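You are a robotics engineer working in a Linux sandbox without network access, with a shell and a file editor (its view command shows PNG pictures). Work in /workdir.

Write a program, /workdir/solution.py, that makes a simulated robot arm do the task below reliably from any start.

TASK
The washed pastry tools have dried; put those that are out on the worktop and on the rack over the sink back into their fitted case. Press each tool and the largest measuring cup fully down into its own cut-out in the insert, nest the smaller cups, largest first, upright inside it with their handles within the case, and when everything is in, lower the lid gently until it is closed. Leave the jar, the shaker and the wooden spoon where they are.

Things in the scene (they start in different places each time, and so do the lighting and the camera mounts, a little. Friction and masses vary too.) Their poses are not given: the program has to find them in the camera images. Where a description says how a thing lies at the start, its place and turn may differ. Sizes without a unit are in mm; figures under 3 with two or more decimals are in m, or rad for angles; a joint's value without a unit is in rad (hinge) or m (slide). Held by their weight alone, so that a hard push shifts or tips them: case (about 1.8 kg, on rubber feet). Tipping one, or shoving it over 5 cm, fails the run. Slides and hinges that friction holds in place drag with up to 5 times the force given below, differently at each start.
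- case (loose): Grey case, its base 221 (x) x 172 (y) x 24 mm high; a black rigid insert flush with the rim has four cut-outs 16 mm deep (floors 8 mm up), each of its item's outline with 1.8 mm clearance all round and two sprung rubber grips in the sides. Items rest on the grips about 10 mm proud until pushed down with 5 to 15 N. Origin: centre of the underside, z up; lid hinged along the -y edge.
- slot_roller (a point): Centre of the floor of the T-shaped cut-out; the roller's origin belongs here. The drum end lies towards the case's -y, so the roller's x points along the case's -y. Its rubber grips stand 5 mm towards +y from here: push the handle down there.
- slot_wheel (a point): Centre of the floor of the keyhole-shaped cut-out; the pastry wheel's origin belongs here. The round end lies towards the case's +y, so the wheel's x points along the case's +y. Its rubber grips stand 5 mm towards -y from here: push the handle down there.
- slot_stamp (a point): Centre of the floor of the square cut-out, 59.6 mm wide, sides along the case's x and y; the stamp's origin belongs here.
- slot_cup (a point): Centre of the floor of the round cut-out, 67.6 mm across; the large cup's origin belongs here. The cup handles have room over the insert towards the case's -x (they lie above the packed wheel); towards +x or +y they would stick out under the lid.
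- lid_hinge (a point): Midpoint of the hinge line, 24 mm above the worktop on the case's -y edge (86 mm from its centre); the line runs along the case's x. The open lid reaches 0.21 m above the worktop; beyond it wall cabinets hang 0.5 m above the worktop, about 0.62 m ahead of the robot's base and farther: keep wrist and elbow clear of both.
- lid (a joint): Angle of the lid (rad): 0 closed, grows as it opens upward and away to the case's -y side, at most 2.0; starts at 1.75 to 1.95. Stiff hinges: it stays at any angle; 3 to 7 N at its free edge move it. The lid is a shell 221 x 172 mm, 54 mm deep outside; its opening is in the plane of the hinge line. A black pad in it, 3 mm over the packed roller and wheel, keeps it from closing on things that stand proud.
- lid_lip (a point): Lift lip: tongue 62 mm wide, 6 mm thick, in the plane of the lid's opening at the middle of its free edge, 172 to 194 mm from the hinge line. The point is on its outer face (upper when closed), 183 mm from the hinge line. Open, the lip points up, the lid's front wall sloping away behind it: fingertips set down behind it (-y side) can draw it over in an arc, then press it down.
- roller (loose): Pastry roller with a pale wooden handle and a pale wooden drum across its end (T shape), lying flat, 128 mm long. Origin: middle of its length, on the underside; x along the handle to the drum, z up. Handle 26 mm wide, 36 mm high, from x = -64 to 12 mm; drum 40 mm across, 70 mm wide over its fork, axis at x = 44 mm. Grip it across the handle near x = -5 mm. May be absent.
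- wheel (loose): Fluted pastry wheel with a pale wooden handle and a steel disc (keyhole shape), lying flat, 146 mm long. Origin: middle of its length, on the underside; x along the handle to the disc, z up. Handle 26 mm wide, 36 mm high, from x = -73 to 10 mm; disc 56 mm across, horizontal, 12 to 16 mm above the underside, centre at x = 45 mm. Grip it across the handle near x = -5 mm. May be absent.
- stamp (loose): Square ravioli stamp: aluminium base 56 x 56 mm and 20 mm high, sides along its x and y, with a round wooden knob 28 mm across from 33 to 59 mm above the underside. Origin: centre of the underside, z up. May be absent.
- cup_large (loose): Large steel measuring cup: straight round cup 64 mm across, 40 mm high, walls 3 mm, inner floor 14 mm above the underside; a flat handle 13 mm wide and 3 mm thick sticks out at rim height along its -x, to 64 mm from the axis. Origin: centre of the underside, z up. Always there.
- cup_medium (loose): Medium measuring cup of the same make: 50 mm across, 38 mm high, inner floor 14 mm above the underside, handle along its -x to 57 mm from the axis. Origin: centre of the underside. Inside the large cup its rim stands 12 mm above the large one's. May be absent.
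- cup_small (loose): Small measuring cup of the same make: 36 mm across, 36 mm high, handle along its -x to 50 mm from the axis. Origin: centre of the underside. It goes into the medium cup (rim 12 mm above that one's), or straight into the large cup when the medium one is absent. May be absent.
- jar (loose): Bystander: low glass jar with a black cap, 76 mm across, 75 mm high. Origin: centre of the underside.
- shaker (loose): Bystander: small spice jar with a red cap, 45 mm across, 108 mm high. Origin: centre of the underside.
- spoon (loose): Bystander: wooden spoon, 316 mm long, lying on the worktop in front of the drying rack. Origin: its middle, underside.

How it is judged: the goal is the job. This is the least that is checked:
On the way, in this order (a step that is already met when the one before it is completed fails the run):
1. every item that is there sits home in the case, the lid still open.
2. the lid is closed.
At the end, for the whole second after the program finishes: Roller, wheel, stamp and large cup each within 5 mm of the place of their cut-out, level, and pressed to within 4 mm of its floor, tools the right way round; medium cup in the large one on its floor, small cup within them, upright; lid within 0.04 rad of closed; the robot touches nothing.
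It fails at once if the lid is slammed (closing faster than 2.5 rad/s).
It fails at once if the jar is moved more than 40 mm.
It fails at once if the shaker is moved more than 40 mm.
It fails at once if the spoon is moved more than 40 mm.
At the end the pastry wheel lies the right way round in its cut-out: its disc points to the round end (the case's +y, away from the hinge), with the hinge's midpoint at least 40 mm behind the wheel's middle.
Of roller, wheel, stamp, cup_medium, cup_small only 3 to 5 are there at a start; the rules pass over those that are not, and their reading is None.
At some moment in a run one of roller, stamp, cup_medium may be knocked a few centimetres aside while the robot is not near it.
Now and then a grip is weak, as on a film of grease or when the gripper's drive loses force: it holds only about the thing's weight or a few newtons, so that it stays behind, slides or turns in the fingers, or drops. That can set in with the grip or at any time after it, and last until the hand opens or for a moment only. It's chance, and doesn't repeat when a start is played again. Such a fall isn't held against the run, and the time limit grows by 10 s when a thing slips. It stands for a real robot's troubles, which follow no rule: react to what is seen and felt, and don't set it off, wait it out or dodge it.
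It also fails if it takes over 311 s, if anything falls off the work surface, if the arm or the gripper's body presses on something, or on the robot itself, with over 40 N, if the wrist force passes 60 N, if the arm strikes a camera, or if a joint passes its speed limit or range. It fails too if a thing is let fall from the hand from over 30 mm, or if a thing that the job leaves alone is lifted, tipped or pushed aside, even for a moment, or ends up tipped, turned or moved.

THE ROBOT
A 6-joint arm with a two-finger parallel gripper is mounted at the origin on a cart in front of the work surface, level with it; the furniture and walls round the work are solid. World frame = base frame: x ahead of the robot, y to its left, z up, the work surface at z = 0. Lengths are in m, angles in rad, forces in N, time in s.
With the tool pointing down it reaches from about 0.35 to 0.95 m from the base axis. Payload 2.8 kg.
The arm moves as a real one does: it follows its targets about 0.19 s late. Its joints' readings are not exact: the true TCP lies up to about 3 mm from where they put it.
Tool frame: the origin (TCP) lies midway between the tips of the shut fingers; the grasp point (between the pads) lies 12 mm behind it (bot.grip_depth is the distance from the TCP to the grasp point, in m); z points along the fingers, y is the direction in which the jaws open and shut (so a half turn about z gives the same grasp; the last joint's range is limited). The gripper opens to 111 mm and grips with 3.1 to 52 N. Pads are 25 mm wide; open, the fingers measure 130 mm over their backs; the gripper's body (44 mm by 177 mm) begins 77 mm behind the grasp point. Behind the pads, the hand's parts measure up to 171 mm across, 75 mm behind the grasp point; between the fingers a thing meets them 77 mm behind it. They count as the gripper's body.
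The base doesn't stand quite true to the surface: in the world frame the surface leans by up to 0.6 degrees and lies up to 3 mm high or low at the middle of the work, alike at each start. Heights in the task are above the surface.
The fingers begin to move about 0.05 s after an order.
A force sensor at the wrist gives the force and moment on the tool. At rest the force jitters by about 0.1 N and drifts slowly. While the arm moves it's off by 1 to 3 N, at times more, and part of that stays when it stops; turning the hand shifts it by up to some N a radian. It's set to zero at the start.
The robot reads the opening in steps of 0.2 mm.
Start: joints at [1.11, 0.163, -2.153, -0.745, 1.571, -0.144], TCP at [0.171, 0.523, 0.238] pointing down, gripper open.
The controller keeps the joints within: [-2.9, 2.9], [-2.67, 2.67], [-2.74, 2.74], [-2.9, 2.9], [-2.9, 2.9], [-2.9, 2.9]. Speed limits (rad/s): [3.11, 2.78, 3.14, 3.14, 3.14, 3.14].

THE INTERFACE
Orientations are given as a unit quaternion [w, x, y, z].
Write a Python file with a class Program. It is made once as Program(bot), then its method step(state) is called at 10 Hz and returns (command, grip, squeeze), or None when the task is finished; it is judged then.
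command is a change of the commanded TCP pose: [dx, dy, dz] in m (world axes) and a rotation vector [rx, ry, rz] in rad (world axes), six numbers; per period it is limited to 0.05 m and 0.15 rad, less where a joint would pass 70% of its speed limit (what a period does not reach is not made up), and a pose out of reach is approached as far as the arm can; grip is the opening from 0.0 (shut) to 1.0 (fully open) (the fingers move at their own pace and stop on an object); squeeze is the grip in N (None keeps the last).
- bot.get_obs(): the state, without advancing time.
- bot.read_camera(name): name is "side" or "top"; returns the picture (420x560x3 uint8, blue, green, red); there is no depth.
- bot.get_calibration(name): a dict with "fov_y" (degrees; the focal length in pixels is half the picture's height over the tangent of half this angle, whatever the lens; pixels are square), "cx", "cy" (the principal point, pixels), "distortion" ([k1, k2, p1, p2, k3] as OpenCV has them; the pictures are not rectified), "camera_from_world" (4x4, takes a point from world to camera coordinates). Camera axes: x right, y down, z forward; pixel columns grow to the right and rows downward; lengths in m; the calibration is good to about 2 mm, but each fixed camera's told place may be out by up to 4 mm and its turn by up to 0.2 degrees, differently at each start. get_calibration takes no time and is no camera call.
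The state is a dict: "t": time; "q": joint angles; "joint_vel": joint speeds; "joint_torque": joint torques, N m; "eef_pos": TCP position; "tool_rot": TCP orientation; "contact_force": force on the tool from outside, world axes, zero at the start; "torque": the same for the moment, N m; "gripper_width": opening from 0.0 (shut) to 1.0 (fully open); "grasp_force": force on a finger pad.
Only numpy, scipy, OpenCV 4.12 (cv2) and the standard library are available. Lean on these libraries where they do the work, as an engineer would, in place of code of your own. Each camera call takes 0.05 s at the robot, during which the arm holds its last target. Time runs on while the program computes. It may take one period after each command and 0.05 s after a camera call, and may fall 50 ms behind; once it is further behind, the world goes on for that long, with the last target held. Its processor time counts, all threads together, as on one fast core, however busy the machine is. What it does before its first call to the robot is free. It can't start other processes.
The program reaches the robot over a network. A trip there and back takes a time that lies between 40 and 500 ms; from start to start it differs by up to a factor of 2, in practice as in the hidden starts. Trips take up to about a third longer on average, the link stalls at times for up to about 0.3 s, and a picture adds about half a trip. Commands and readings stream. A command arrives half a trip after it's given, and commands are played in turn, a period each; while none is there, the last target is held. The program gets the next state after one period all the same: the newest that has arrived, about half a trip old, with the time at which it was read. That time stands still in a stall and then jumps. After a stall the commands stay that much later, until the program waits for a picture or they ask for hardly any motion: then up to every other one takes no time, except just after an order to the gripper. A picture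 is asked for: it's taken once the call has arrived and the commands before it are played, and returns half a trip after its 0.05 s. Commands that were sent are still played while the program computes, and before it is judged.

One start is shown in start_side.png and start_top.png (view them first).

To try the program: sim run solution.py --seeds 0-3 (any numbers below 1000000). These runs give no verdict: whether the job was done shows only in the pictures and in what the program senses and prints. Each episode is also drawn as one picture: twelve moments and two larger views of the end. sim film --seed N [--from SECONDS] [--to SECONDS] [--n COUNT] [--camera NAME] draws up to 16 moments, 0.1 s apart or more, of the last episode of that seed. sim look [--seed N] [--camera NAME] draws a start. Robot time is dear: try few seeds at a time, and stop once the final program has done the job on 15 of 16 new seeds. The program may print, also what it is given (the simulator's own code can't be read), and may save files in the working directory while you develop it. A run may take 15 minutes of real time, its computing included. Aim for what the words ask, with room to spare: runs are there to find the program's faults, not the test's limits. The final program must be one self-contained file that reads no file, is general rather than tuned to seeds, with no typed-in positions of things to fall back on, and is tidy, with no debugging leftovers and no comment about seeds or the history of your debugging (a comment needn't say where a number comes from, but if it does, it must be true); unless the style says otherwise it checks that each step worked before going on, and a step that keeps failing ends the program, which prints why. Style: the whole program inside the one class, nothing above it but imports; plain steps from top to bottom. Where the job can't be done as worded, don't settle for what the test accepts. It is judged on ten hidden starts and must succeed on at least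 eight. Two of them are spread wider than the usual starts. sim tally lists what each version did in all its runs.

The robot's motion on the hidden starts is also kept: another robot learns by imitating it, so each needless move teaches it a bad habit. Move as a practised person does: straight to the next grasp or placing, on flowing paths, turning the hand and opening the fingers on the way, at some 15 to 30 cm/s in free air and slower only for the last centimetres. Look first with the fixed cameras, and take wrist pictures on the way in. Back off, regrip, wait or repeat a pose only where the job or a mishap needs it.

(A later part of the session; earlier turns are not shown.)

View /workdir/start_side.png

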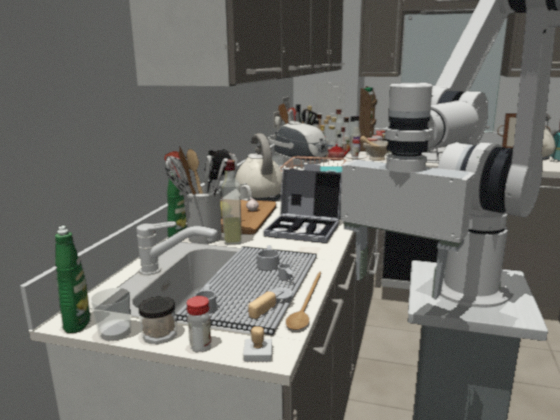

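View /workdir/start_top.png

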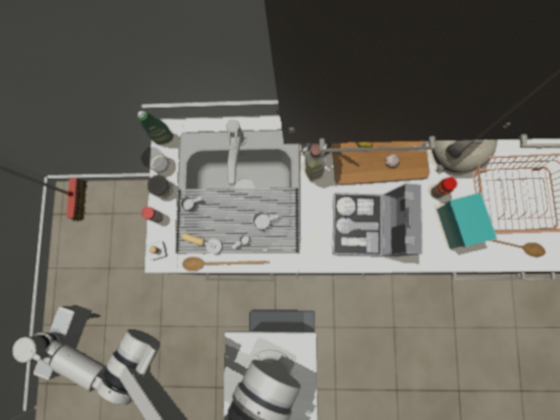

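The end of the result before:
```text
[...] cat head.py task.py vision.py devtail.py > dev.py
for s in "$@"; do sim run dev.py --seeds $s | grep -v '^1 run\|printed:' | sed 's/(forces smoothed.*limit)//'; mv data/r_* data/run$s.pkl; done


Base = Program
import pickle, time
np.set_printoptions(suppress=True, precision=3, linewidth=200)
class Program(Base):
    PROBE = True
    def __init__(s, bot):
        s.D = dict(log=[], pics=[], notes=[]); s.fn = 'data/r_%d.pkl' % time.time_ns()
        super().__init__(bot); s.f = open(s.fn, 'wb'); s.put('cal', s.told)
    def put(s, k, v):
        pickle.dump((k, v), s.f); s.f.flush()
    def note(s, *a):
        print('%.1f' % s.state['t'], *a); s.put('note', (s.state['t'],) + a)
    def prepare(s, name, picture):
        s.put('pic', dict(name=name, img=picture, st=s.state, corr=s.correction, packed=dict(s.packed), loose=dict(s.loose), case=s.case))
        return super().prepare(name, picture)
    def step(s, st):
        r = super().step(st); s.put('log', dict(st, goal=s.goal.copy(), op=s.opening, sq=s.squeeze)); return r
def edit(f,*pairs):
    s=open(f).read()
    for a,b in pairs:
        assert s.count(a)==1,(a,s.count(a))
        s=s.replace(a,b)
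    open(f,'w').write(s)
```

```bash
cd /workdir && sed -n 272,302p vision.py; cat chk.py; sim tally | tail -30
```

```text
        sightings = {name: np.array(rows) for name, rows in self.sightings.items()}
        ties = np.reshape(self.ties, (-1, 5))

        def misfit(correction):
            cameras = self.corrected(correction)
            errors = [self.project(cameras[name], rows[:, :3]) - rows[:, 3:] for name, rows in sightings.items()]
            tied = self.unproject(cameras["top"], ties[:, :2], ties[:, 4])
            errors.append(self.project(cameras["side"], tied) - ties[:, 2:4])
            scaled = np.vstack(errors).ravel() / 0.5
            return np.r_[2 * np.arcsinh(scaled), correction]

        self.correction = least_squares(misfit, self.correction, method="lm", ftol=1e-4).x
        self.camera = self.corrected(self.correction)

    # ------------------------------------------------------------------ finding things

    def match_turning(self, plan, points, template, yaws):
        """Best match of a template (a function of points in its frame) over all places and the yaws."""
        step = points[1, 0, 0] - points[0, 0, 0]
        axis = np.arange(-round(0.125 / step), round(0.125 / step) + 1) * step
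        patch = self.grid(axis, axis, [0])
        best = (-np.inf, None)
        for yaw in yaws:
            kernel = template(self.to_local([0, 0, 0, yaw], patch)).reshape(len(axis), -1)
            match = cv2.filter2D(plan, -1, kernel.astype(np.float32), borderType=cv2.BORDER_CONSTANT)
            if match.max() > best[0]:
                best = (match.max(), np.r_[points.reshape(-1, 3)[match.argmax()], yaw])
        return best

    def find_case(self, views):
        def template(points):
from cm import *
import sys,subprocess
o=[]
for s in sys.argv[1:]:
    D=run(s);t=[n[0] for n in D['note'] if n[1]=='lid'][0]+2.6;c=D['pic'][-1]['case'];r=[]
    for cam in('top','side'):
        f=subprocess.run(f'sim film --seed {s} --from {t} --to {t+.1} --n 1 --camera {cam}',shell=True,capture_output=True,text=True).stdout.split()[-1]
        im=cv2.imread(f);print(im.shape,end=' ');k=im.shape[0]/420;m=proj(D['cal'][cam],c[:3]+[0,0,.04])*k
        r.append(cv2.resize(cv2.getRectSubPix(im,(int(90*k),int(90*k)),tuple(m)),(320,320),interpolation=cv2.INTER_CUBIC))
    o.append(np.hstack(r));cv2.putText(o[-1],s,(0,14),0,.6,(0,0,255))
o+=[o[0]*0]*(-len(o)%3);cv2.imwrite('v1.png',np.vstack([np.hstack(o[i:i+3]) for i in range(0,len(o),3)]))
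versions 1-1: 1 runs
version 2, grab.py: 11 runs, on seeds 1-11; peak wrist force 0 N, highest fall 0 mm, largest shift of a thing to be left alone 0 mm
version 3, explore.py: 1 runs, on seeds 0; peak wrist force 61 N, highest fall 0 mm, largest shift of a thing to be left alone 0 mm
version 4, explore.py: 1 runs, on seeds 0; peak wrist force 35 N, highest fall 0 mm, largest shift of a thing to be left alone 0 mm
version 5, explore.py: 2 runs, on seeds 1,10; peak wrist force 21 N, highest fall 0 mm, largest shift of a thing to be left alone 0 mm
version 6, grab.py: 20 runs, on seeds 12-31; peak wrist force 0 N, highest fall 0 mm, largest shift of a thing to be left alone 0 mm
version 7, dev.py: 1 runs, on seeds 0; peak wrist force 61 N, highest fall 0 mm, largest shift of a thing to be left alone 0 mm
version 8, dev.py: 2 runs, on seeds 0-1; peak wrist force 40 N, highest fall 0 mm, largest shift of a thing to be left alone 0 mm
version 9, probe.py: 5 runs, on seeds 0-3,6; peak wrist force 17 N, highest fall 0 mm, largest shift of a thing to be left alone 0 mm
version 10, dev.py: 2 runs, on seeds 1-2; peak wrist force 35 N, highest fall 0 mm, largest shift of a thing to be left alone 0 mm
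version 11, dev.py: 6 runs, on seeds 3-8; peak wrist force 42 N, highest fall 0 mm, largest shift of a thing to be left alone 0 mm
version 12, dev.py: 4 runs, on seeds 6-9; peak wrist force 35 N, highest fall 850 mm, largest shift of a thing to be left alone 0 mm
version 13, dev.py: 8 runs, on seeds 10-14,20,23,25; peak wrist force 38 N, highest fall 3 mm, largest shift of a thing to be left alone 9 mm
The program as it stands hasn't run.
```

```bash
cd /workdir && sim tally --help; ls; ls -t *.png | head -20; cat cm.py; cat vp.py lg.py
```

```text
usage: sim tally [-h] [program]

positional arguments:
  program

options:
  -h, --help  show this help message and exit
chk.py
cm.py
data
dev.py
devtail.py
ed.py
eng.py
explore.py
go.sh
grab.py
head.py
lg.py
m1.py
m2.py
m3.py
m4.py
m5.py
pics
probe.py
probetail.py
start_side.png
start_top.png
ta.py
task.py
tb.py
tc.py
tc2.py
td.py
te.py
tf.py
tg.py
th.py
th2.py
ti.py
tj.py
tv.py
v.png
v1.png
ve.py
view.py
vision.py
vision_train.py
vp.py
vr.py
v.png
v1.png
start_side.png
start_top.png
import pickle,cv2,numpy as np
def load(s): return pickle.load(open(f'data/s{s}.pkl','rb'))
def proj(c,P):
    P=np.asarray(P,float);T=c['camera_from_world'];p=P@T[:3,:3].T+T[:3,3]
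    u=p[...,:2]/p[...,2:];r=(u**2).sum(-1,keepdims=True);f=210/np.tan(np.radians(c['fov_y'])/2)
    return u*(1+c['distortion'][0]*r)*f+[c['cx'],c['cy']]
def ortho(img,c,x0,x1,y0,y1,z,res):
    X,Y=np.meshgrid(np.arange(x1,x0,-res),np.arange(y1,y0,-res),indexing='ij')
    uv=proj(c,np.stack([X,Y,X*0+z],-1)).astype(np.float32)
    return cv2.remap(img,uv[...,0],uv[...,1],cv2.INTER_CUBIC)
def back(c,uv,z):
    f=210/np.tan(np.radians(c['fov_y'])/2);u=(np.array(uv,float)-[c['cx'],c['cy']])/f
    u=u/(1+c['distortion'][0]*(u**2).sum());T=np.linalg.inv(c['camera_from_world'])
    d=T[:3,:3]@[*u,1];return T[:3,3]+d*(z-T[2,3])/d[2]
def run(s):
    f=open(f'data/run{s}.pkl','rb');D={'log':[],'pic':[],'note':[],'cal':[]}
    while 1:
        try: k,v=pickle.load(f)
        except Exception: break
        D[k].append(v)
    D['cal']=D['cal'][0];return D
from ta import *
p,F,D=replay(sys.argv[1]);o=[]
for V,st,a in F:
    if st["grasp_force"]<1 and float(sys.argv[2])<=st['t']<=float(sys.argv[3]):
        q=np.array([.5,float(sys.argv[4]),0,0]);o.append(np.hstack([crop(p,v,q,np.zeros((0,3)),121,4) for v in V]));cv2.putText(o[-1],'%.1f'%st['t'],(0,14),0,.6,(0,0,255))
sheet(o[:6],2)
from cm import *
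import sys
np.set_printoptions(suppress=True,linewidth=200)
D=run(sys.argv[1]);k=int(sys.argv[4]) if len(sys.argv)>4 else 1
for l in [l for l in D['log'] if float(sys.argv[2])<=l['t']<=float(sys.argv[3])][::k]:
    print('%.2f'%l['t'],(l['goal'][:3]*1e3).round(1),(l['eef_pos']*1e3).round(1),l['contact_force'].round(1),l['torque'].round(2),'w%.1f g%.1f'%(l['gripper_width']*111,l['grasp_force']))
```

```bash
cd /workdir && cat > df.py <<'E'
from cm import *
import sys,subprocess
def fr(s,t,cam):
    f=subprocess.run(f'sim film --seed {s} --from {t} --to {t+.1} --n 1 --camera {cam}',shell=True,capture_output=True,text=True).stdout.split()[-1]
    return cv2.imread(f)
if __name__=='__main__':
  o=[]
  for s in sys.argv[1:]:
    D=run(s);T=D['log'][-1]['t']
    a,b=fr(s,0,'top'),fr(s,T-.2,'top')
    g=lambda i:cv2.cvtColor(i,cv2.COLOR_BGR2GRAY)
    im=cv2.resize(cv2.merge([g(a),g(a),g(b)]),(560,420));cv2.putText(im,s,(0,34),0,.6,(0,255,255));o.append(im)
  o+=[o[0]*0]*(-len(o)%3);cv2.imwrite('v1.png',np.vstack([np.hstack(o[i:i+3]) for i in range(0,len(o),3)]))
E
python3 df.py 10 11 12 13 14 20 23 25
```

View /workdir/v1.png

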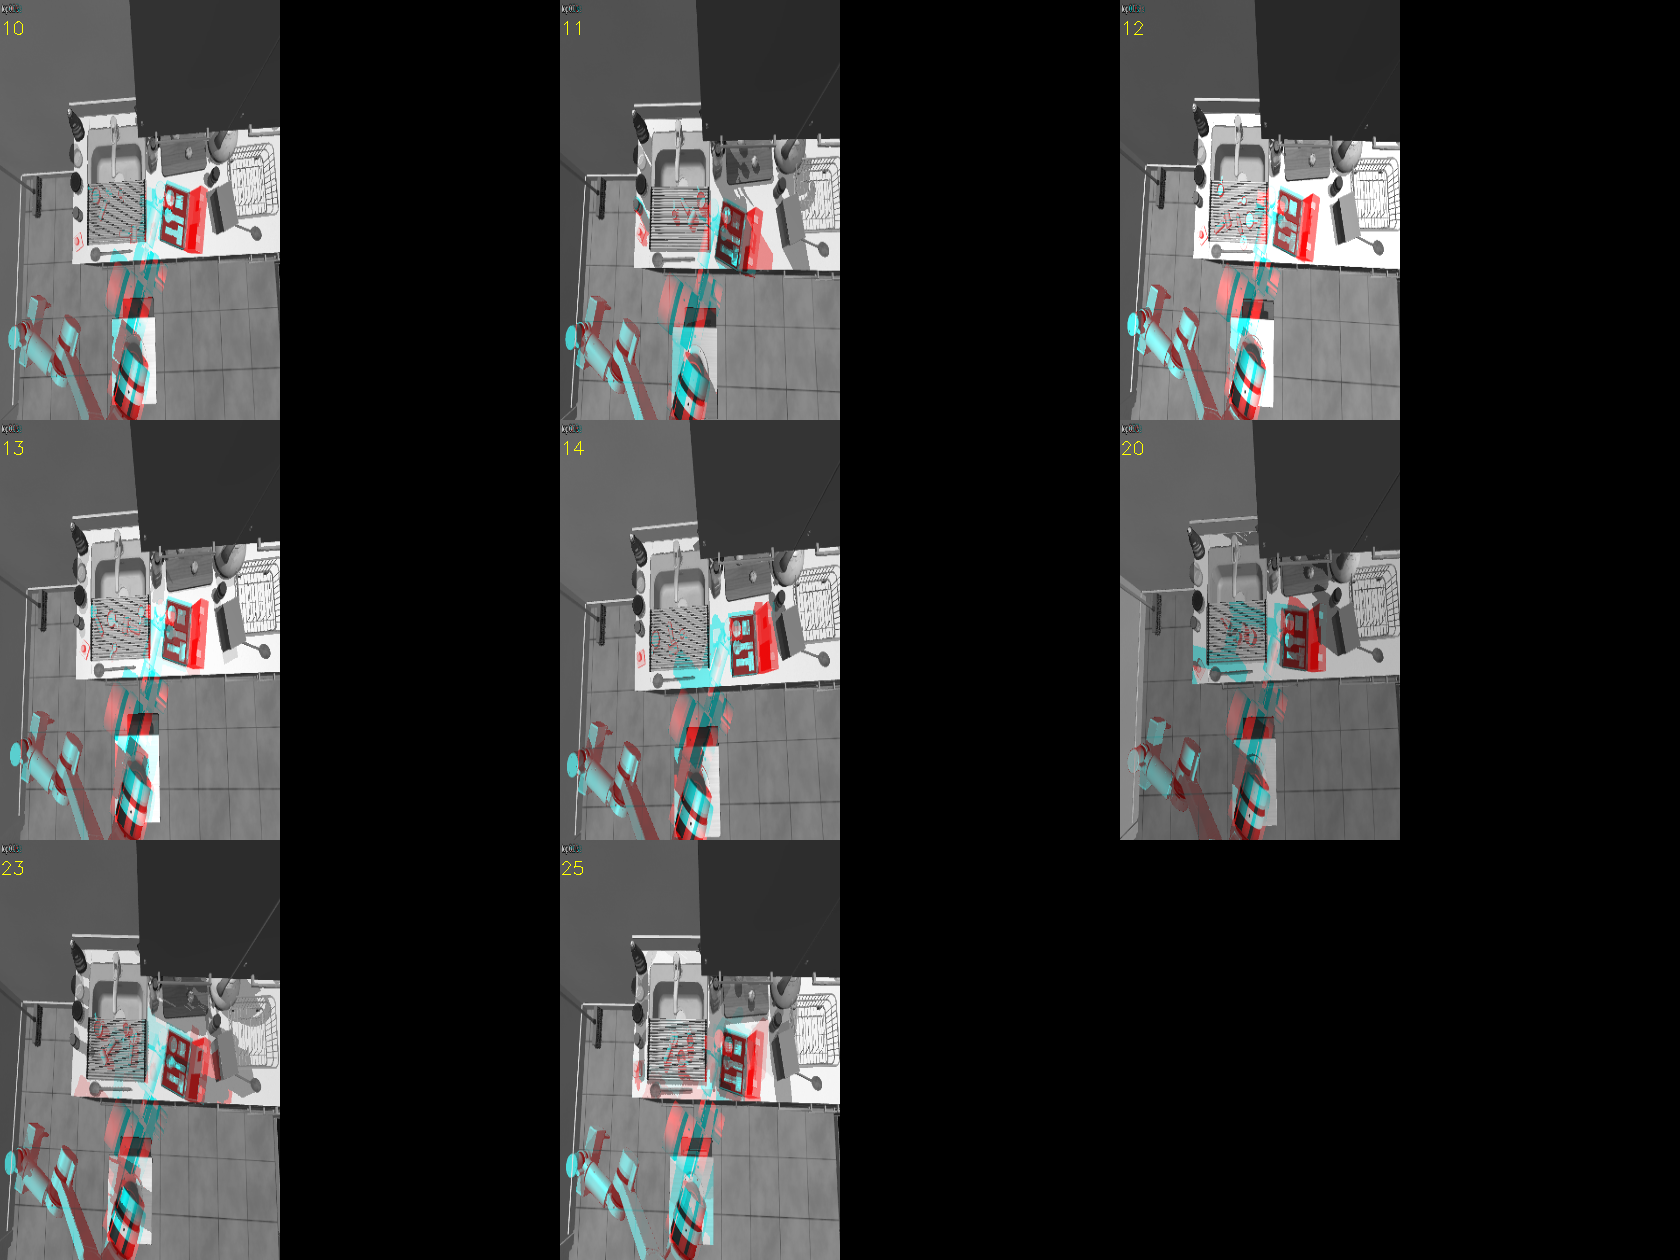

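```bash
cd /workdir && python3 - <<'E'
from df import *
o=[]
for s in '10 11 12 13 14 20 23 25'.split():
    D=run(s);T=D['log'][-1]['t']
    a,b=fr(s,0,'top'),fr(s,T-.2,'top');k=a.shape[0]/420
    m=proj(D['cal']['top'],[.5,.33,0])*k
    im=np.hstack([cv2.resize(cv2.getRectSubPix(i,(int(120*k),int(120*k)),tuple(m)),(320,320),interpolation=cv2.INTER_CUBIC) for i in (a,b)]);cv2.putText(im,s,(0,34),0,.6,(0,255,255));o.append(im)
o+=[o[0]*0]*(-len(o)%3);cv2.imwrite('v1.png',np.vstack([np.hstack(o[i:i+3]) for i in range(0,len(o),3)]))
np.set_printoptions(suppress=True,precision=3)
for n in run(11)['note'][:30]:print(n)
E
```

View /workdir/v1.png

```text
(0.2, 'stamp', array([ 0.487,  0.41 , -0.002,  0.978]), array([0.487, 0.41 , 0.032, 0.978, 0.   ]))
(2.725, 'still', np.float32(0.9796556), np.float32(0.9900177))
(4.1417, 'width', 0.02763495854361932)
(4.375, 'held', array([ -2.676,  -1.05 , -36.162]), np.float64(-0.004767093249655963))
(9.0667, 'case', array([ 476.125, -255.25 ,   -2.144, -287.5  ]))
(14.35, 'seat', True, False, array([ 3.263, -0.042, -2.564]), array([-6.206,  2.374,  4.778]))
(20.05, 'proud', np.float64(0.002131919245919142))
(32.45, 'FAILED')
(35.025, 'MOVED', 'stamp', array([0.035, 0.008, 0.   , 0.052]))
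(35.025, 'stamp', array([ 0.522,  0.418, -0.001,  1.031]), array([0.522, 0.418, 0.033, 1.031, 0.   ]))
(36.4583, 'still', np.float32(0.98208016), np.float32(0.9840387))
(37.875, 'width', 0.02763495854361932)
(38.1083, 'held', array([ -0.693,   0.356, -35.912]), np.float64(-0.0022307514999917455))
(42.85, 'case', array([ 475.75 , -255.125,   -2.144, -287.5  ]))
(46.825, 'seat', True, np.True_, array([ 0.604,  0.381, -0.268]), array([-0.674,  7.084, 20.641]))
(47.3, 'roller', array([0.568, 0.055, 0.014, 3.956]), array([0.571, 0.059, 0.034, 0.815, 0.   ]))
(49.4667, 'still', np.float32(0.93578875), np.float32(0.9371431))
(50.7833, 'width', 0.025866321196827687)
(51.0083, 'held', array([ -5.637,   0.355, -21.643]), np.float64(3.1415926535897927))
(54.4333, 'case', array([ 475.5  , -255.125,   -2.144, -288.75 ]))
(56.3833, 'caught', array([0., 0., 0., 0.]), np.float64(3.7), array([-28.862,  -9.708,   0.   ]), array([-1.592,  0.323,  8.22 ]))
(61.0833, 'seat', True, np.True_, array([ 2.358,  0.004, -0.506]), array([-5.99 ,  8.58 , 28.052]))
(61.5083, 'cups', {'cup_large': 5.1, 'cup_small': 2.8, 'cup_medium': -4.8})
(61.5083, 'cup_large', array([ 0.603, -0.045,  0.014, -2.642]), array([ 0.603, -0.045,  0.036,  0.75 ,  0.   ]))
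(64.875, 'width', 0.06234446647440519)
(65.1917, 'held', array([ -0.573,   0.123, -23.328]), np.float64(-3.391592653589793))
(70.725, 'slide', array([1.375]))
(70.725, 'case', array([ 475.625, -255.375,   -2.144, -288.75 ]))
(75.1833, 'seat', True, np.True_, array([ 1.29 , -0.711, -0.127]), array([-7.137,  7.505, 25.08 ]))
(75.6083, 'cups', {'cup_small': 2.9, 'cup_medium': -4.8})
```

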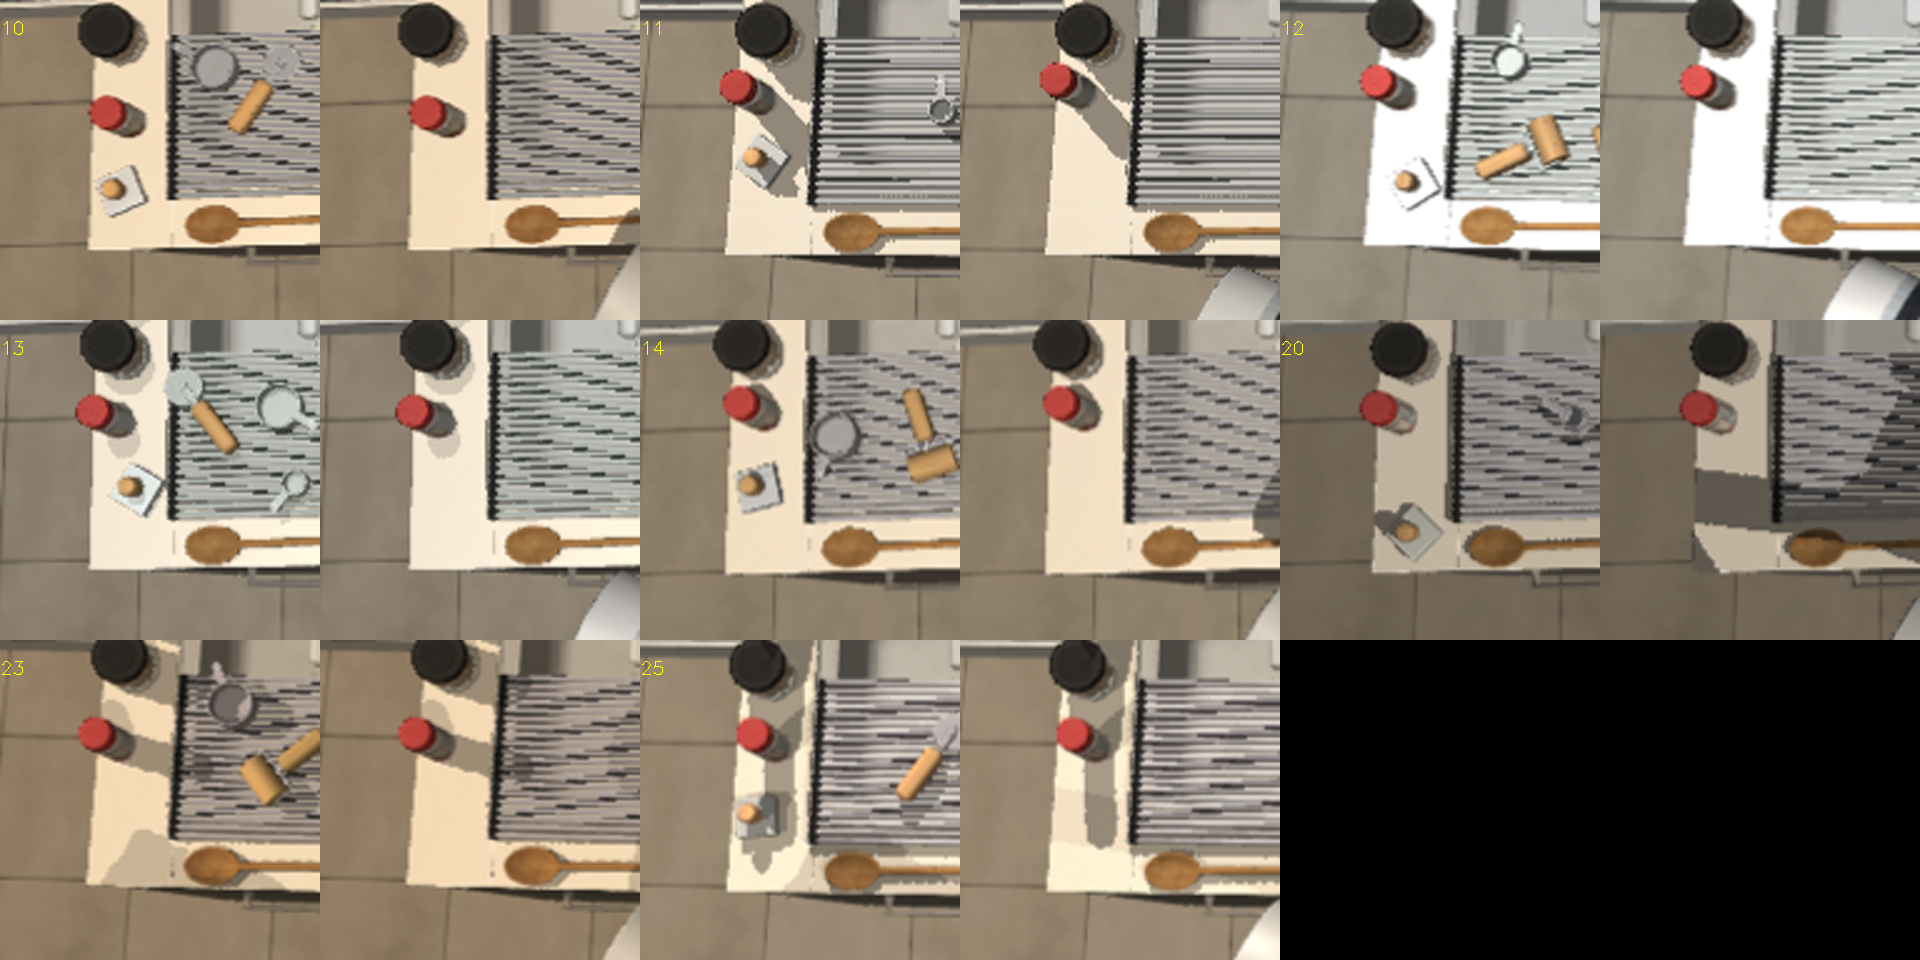

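```bash
cd /workdir && python3 - <<'E'
from df import *
o=[];D=run(11)
for t in [3,4.5,30,32,33,34,35,36,36.5,37,37.5,38,38.5,39,40]:
    r=[]
    for cam in ('top','side'):
        a=fr(11,t,cam);k=a.shape[0]/420
        m=proj(D['cal'][cam],[.54,.41,0.07])*k;w=90 if cam=='top' else 150
        r.append(cv2.resize(cv2.getRectSubPix(a,(int(w*k),int(w*k)),tuple(m)),(300,300),interpolation=cv2.INTER_CUBIC))
    im=np.hstack(r);cv2.putText(im,str(t),(0,34),0,.6,(0,255,255));o.append(im)
o+=[o[0]*0]*(-len(o)%3);cv2.imwrite('v1.png',np.vstack([np.hstack(o[i:i+3]) for i in range(0,len(o),3)]))
E
python3 lg.py 11 9 15 1
```

View /workdir/v1.png

```text
9.25 [ 530.7 -297.9   60.2] [ 532.8 -297.3   64.3] [-0.3 -0.4 -1.5] [0.   0.   0.01] w27.4 g30.0
9.35 [ 530.7 -297.9   59.7] [ 533.  -297.7   64.6] [ 0.1  0.  -1.5] [0.02 0.01 0.  ] w27.4 g30.0
9.45 [ 530.7 -297.9   59.2] [ 533.  -298.2   64. ] [ 0.   0.2 -1.1] [ 0.01  0.   -0.  ] w27.4 g30.0
9.55 [ 530.7 -297.9   58.7] [ 532.7 -298.6   62.6] [-0.1  0.  -1.8] [0.01 0.02 0.01] w27.4 g30.0
9.65 [ 530.7 -297.9   58.2] [ 532.6 -298.7   61.6] [ 0.4  0.1 -1.5] [-0.    0.02  0.  ] w27.4 g30.0
9.75 [ 530.7 -297.9   57.7] [ 532.6 -298.8   61.1] [-0.3  0.4 -1.2] [ 0.02 -0.01 -0.02] w27.4 g30.0
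9.85 [ 530.7 -297.9   57.2] [ 532.4 -298.6   60.6] [-0.3 -0.2 -0.6] [ 0.01 -0.01 -0.01] w27.4 g30.0
9.95 [ 530.7 -297.9   56.7] [ 531.6 -298.    59.4] [-0.8 -0.2 -0.8] [-0.01  0.01 -0.01] w27.4 g30.0
10.05 [ 530.7 -297.9   56.2] [ 531.3 -297.8   58.7] [-0.3 -0.1 -1.4] [-0.   -0.   -0.01] w27.4 g30.0
10.15 [ 530.7 -297.9   55.7] [ 531.1 -297.7   58.1] [-0.   0.3 -1.1] [ 0.02 -0.    0.01] w27.4 g30.0
10.25 [ 530.7 -297.9   55.2] [ 531.  -297.6   57.5] [ 0.  -0.3 -1.1] [0.01 0.02 0.  ] w27.4 g30.0
10.35 [ 530.7 -297.9   54.7] [ 531.  -297.6   57. ] [ 0.3  0.  -1.2] [ 0.02 -0.   -0.01] w27.4 g30.0
10.45 [ 530.7 -297.9   54.2] [ 531.  -297.5   56.4] [ 0.1  0.4 -1.4] [0.   0.02 0.02] w27.4 g30.0
10.55 [ 530.7 -297.9   53.7] [ 531.  -297.5   56. ] [ 0.3  0.2 -1.5] [0.01 0.   0.01] w27.4 g30.0
10.65 [ 530.7 -297.9   53.2] [ 530.9 -297.5   55.4] [-0.1  0.  -1.2] [-0.01 -0.01 -0.02] w27.4 g30.0
10.74 [ 530.7 -297.9   52.7] [ 530.9 -297.5   54.9] [ 0.4 -0.  -1.7] [ 0.    0.01 -0.  ] w27.4 g30.0
10.85 [ 530.7 -297.9   52.2] [ 530.9 -297.5   54.4] [-0.  -0.4 -1.6] [-0.   -0.01 -0.01] w27.4 g30.0
10.95 [ 530.7 -297.9   51.4] [ 530.8 -297.4   53.9] [ 0.2 -0.4 -1.4] [ 0.    0.02 -0.02] w27.4 g30.0
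11.05 [ 530.7 -297.9   50.6] [ 530.8 -297.5   53.4] [ 0.1 -0.5 -1. ] [-0.01  0.03 -0.02] w27.4 g30.0
11.15 [ 530.7 -297.9   49.8] [ 530.8 -297.4   52.8] [-0.   0.  -1.6] [-0.01 -0.01 -0.01] w27.4 g30.0
11.24 [ 530.7 -297.9   49. ] [ 530.9 -297.5   52.2] [ 0.5 -0.6 -0.4] [-0.01 -0.09  0.01] w27.4 g30.0
11.34 [ 530.7 -297.9   48.2] [ 531.  -297.5   51.6] [ 1.5 -0.6  2. ] [-0.03 -0.22 -0.02] w27.4 g30.0
11.45 [ 531.  -298.    47.8] [ 531.1 -297.6   51. ] [ 2.4 -1.   4. ] [-0.12 -0.4  -0.01] w27.4 g30.0
11.55 [ 531. -298.   47.] [ 531.1 -297.6   50.2] [ 3.  -1.2  3.9] [-0.18 -0.59 -0.02] w27.4 g30.0
11.64 [ 531.4 -298.    46.6] [ 531.  -297.5   49.3] [ 4.4 -1.5  4.2] [-0.23 -0.77  0.  ] w27.4 g30.0
11.75 [ 531.9 -298.    46.2] [ 530.8 -297.3   48.4] [ 5.6 -1.9  4.2] [-0.31 -1.    0.01] w27.4 g30.0
11.85 [ 532.1 -298.    45.4] [ 530.7 -297.3   47.6] [ 5.5 -1.9  4.4] [-0.35 -1.19  0.  ] w27.4 g30.0
11.95 [ 532.5 -298.    45. ] [ 530.5 -297.1   46.8] [ 6.  -1.5  4.5] [-0.36 -1.22  0.01] w27.4 g30.0
12.05 [ 533.  -297.9   44.6] [ 530.3 -297.    46. ] [ 6.4 -1.6  4.1] [-0.39 -1.31 -0.01] w27.4 g30.0
12.15 [ 533.2 -297.9   44.3] [ 530.1 -296.8   45.1] [ 6.7 -2.   4.4] [-0.43 -1.38  0.01] w27.4 g30.0
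12.25 [ 533.4 -297.9   44. ] [ 530.  -296.7   44.3] [ 7.  -1.9  3.7] [-0.4  -1.5   0.01] w27.4 g30.0
12.35 [ 533.6 -297.9   43.7] [ 530.3 -296.9   43.9] [ 6.3 -2.   4.1] [-0.34 -1.26  0.01] w27.4 g30.0
12.45 [ 533.8 -297.9   43.4] [ 530.4 -297.    43.4] [ 5.9 -1.8  4.1] [-0.34 -1.23  0.03] w27.4 g30.0
12.55 [ 533.9 -297.9   43.1] [ 530.5 -297.1   43.1] [ 5.8 -1.8  4. ] [-0.35 -1.19  0.01] w27.4 g30.0
12.65 [ 534.1 -297.9   42.8] [ 530.5 -297.1   42.7] [ 5.6 -1.5  3.7] [-0.33 -1.19  0.01] w27.4 g30.0
12.75 [ 534.3 -297.9   42.5] [ 530.6 -297.2   42.3] [ 5.8 -1.7  3.4] [-0.34 -1.19  0.01] w27.4 g30.0
12.85 [ 534.4 -297.9   42.2] [ 530.7 -297.3   42.1] [ 4.8 -1.3  3.5] [-0.28 -0.97  0.03] w27.4 g30.0
12.95 [ 534.5 -297.9   41.9] [ 530.9 -297.4   41.8] [ 3.5 -1.   3.1] [-0.17 -0.69  0.02] w27.4 g30.0
13.05 [ 534.5 -297.9   41.6] [ 531.4 -297.8   41.6] [ 1.9 -0.4  1.2] [-0.01 -0.24  0.01] w27.4 g30.0
13.11 [ 534.5 -297.9   41.3] [ 531.6 -298.    41.5] [ 0.8 -0.   0.3] [ 0.02 -0.18  0.  ] w27.4 g30.0
13.25 [ 534.5 -297.9   41. ] [ 532.1 -298.4   41.2] [-1.6  0.9  0. ] [0.15 0.22 0.01] w27.4 g30.0
13.35 [ 534.4 -297.9   40.7] [ 532.3 -298.5   41. ] [-2.9  1.3  0.5] [ 0.26  0.59 -0.  ] w27.4 g30.0
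13.45 [ 534.4 -297.9   40.4] [ 532.7 -298.3   41. ] [-4.5  1.4  1.7] [ 0.17  0.97 -0.01] w27.4 g30.0
13.55 [ 534.2 -297.9   40.1] [ 533.4 -297.9   41.1] [-6.2  1.   2.5] [ 0.26  1.27 -0.03] w27.4 g30.0
13.65 [ 534.1 -297.9   39.8] [ 533.5 -297.7   41. ] [-6.1  1.3  3.1] [ 0.27  1.28 -0.02] w27.4 g30.0
13.75 [ 533.9 -297.9   39.5] [ 533.6 -297.8   40.8] [-6.4  1.4  3.7] [ 0.32  1.28 -0.03] w27.4 g30.0
13.85 [ 533.7 -297.9   39.2] [ 533.7 -297.8   40.6] [-6.2  1.7  3.4] [ 0.34  1.27 -0.03] w27.4 g30.0
13.95 [ 533.6 -297.9   38.9] [ 533.7 -297.8   40.4] [-6.2  1.8  3.1] [ 0.35  1.3  -0.01] w27.4 g30.0
14.04 [ 533.4 -297.9   38.6] [ 533.8 -297.8   40.2] [-6.3  1.9  3.6] [ 0.35  1.31 -0.02] w27.4 g30.0
14.15 [ 533.3 -297.9   38.3] [ 533.8 -297.8   39.9] [-6.4  1.6  3.3] [ 0.34  1.3  -0.02] w27.4 g30.0
14.25 [ 533.1 -297.9   38. ] [ 533.8 -297.9   39.8] [-6.4  1.9  3.6] [ 0.36  1.3  -0.01] w27.4 g30.0
14.35 [ 533.9 -297.9   42.6] [ 533.9 -297.9   39.6] [-6.6  2.1  3.3] [ 0.36  1.3  -0.01] w27.2 g30.0
14.45 [ 533.9 -297.9   42.6] [ 533.9 -298.    39.4] [-6.6  1.9  3.8] [ 0.37  1.33 -0.01] w27.2 g30.0
14.55 [ 533.9 -297.9   49.9] [ 534.1 -298.    39.3] [-0.2 -0.3  0.4] [ 0.02  0.01 -0.  ] w30.7 g0.0
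14.65 [ 533.9 -297.9   65.8] [ 534.  -298.    39.3] [-0.  -0.   0.5] [ 0.01  0.   -0.  ] w36.9 g0.0
14.75 [ 533.9 -297.9   81.8] [ 534.1 -298.    40. ] [-0.1  0.6 -0.2] [0.   0.02 0.02] w37.8 g0.0
14.85 [ 533.9 -297.9   89. ] [ 533.6 -297.6   43.9] [-0.5  1.7 -0.5] [ 0.01  0.01 -0.  ] w38.0 g0.0
14.95 [ 533.9 -297.9   89. ] [ 534.  -298.    55.4] [1.4 0.1 0.6] [-0.01  0.01 -0.01] w38.0 g0.0
```

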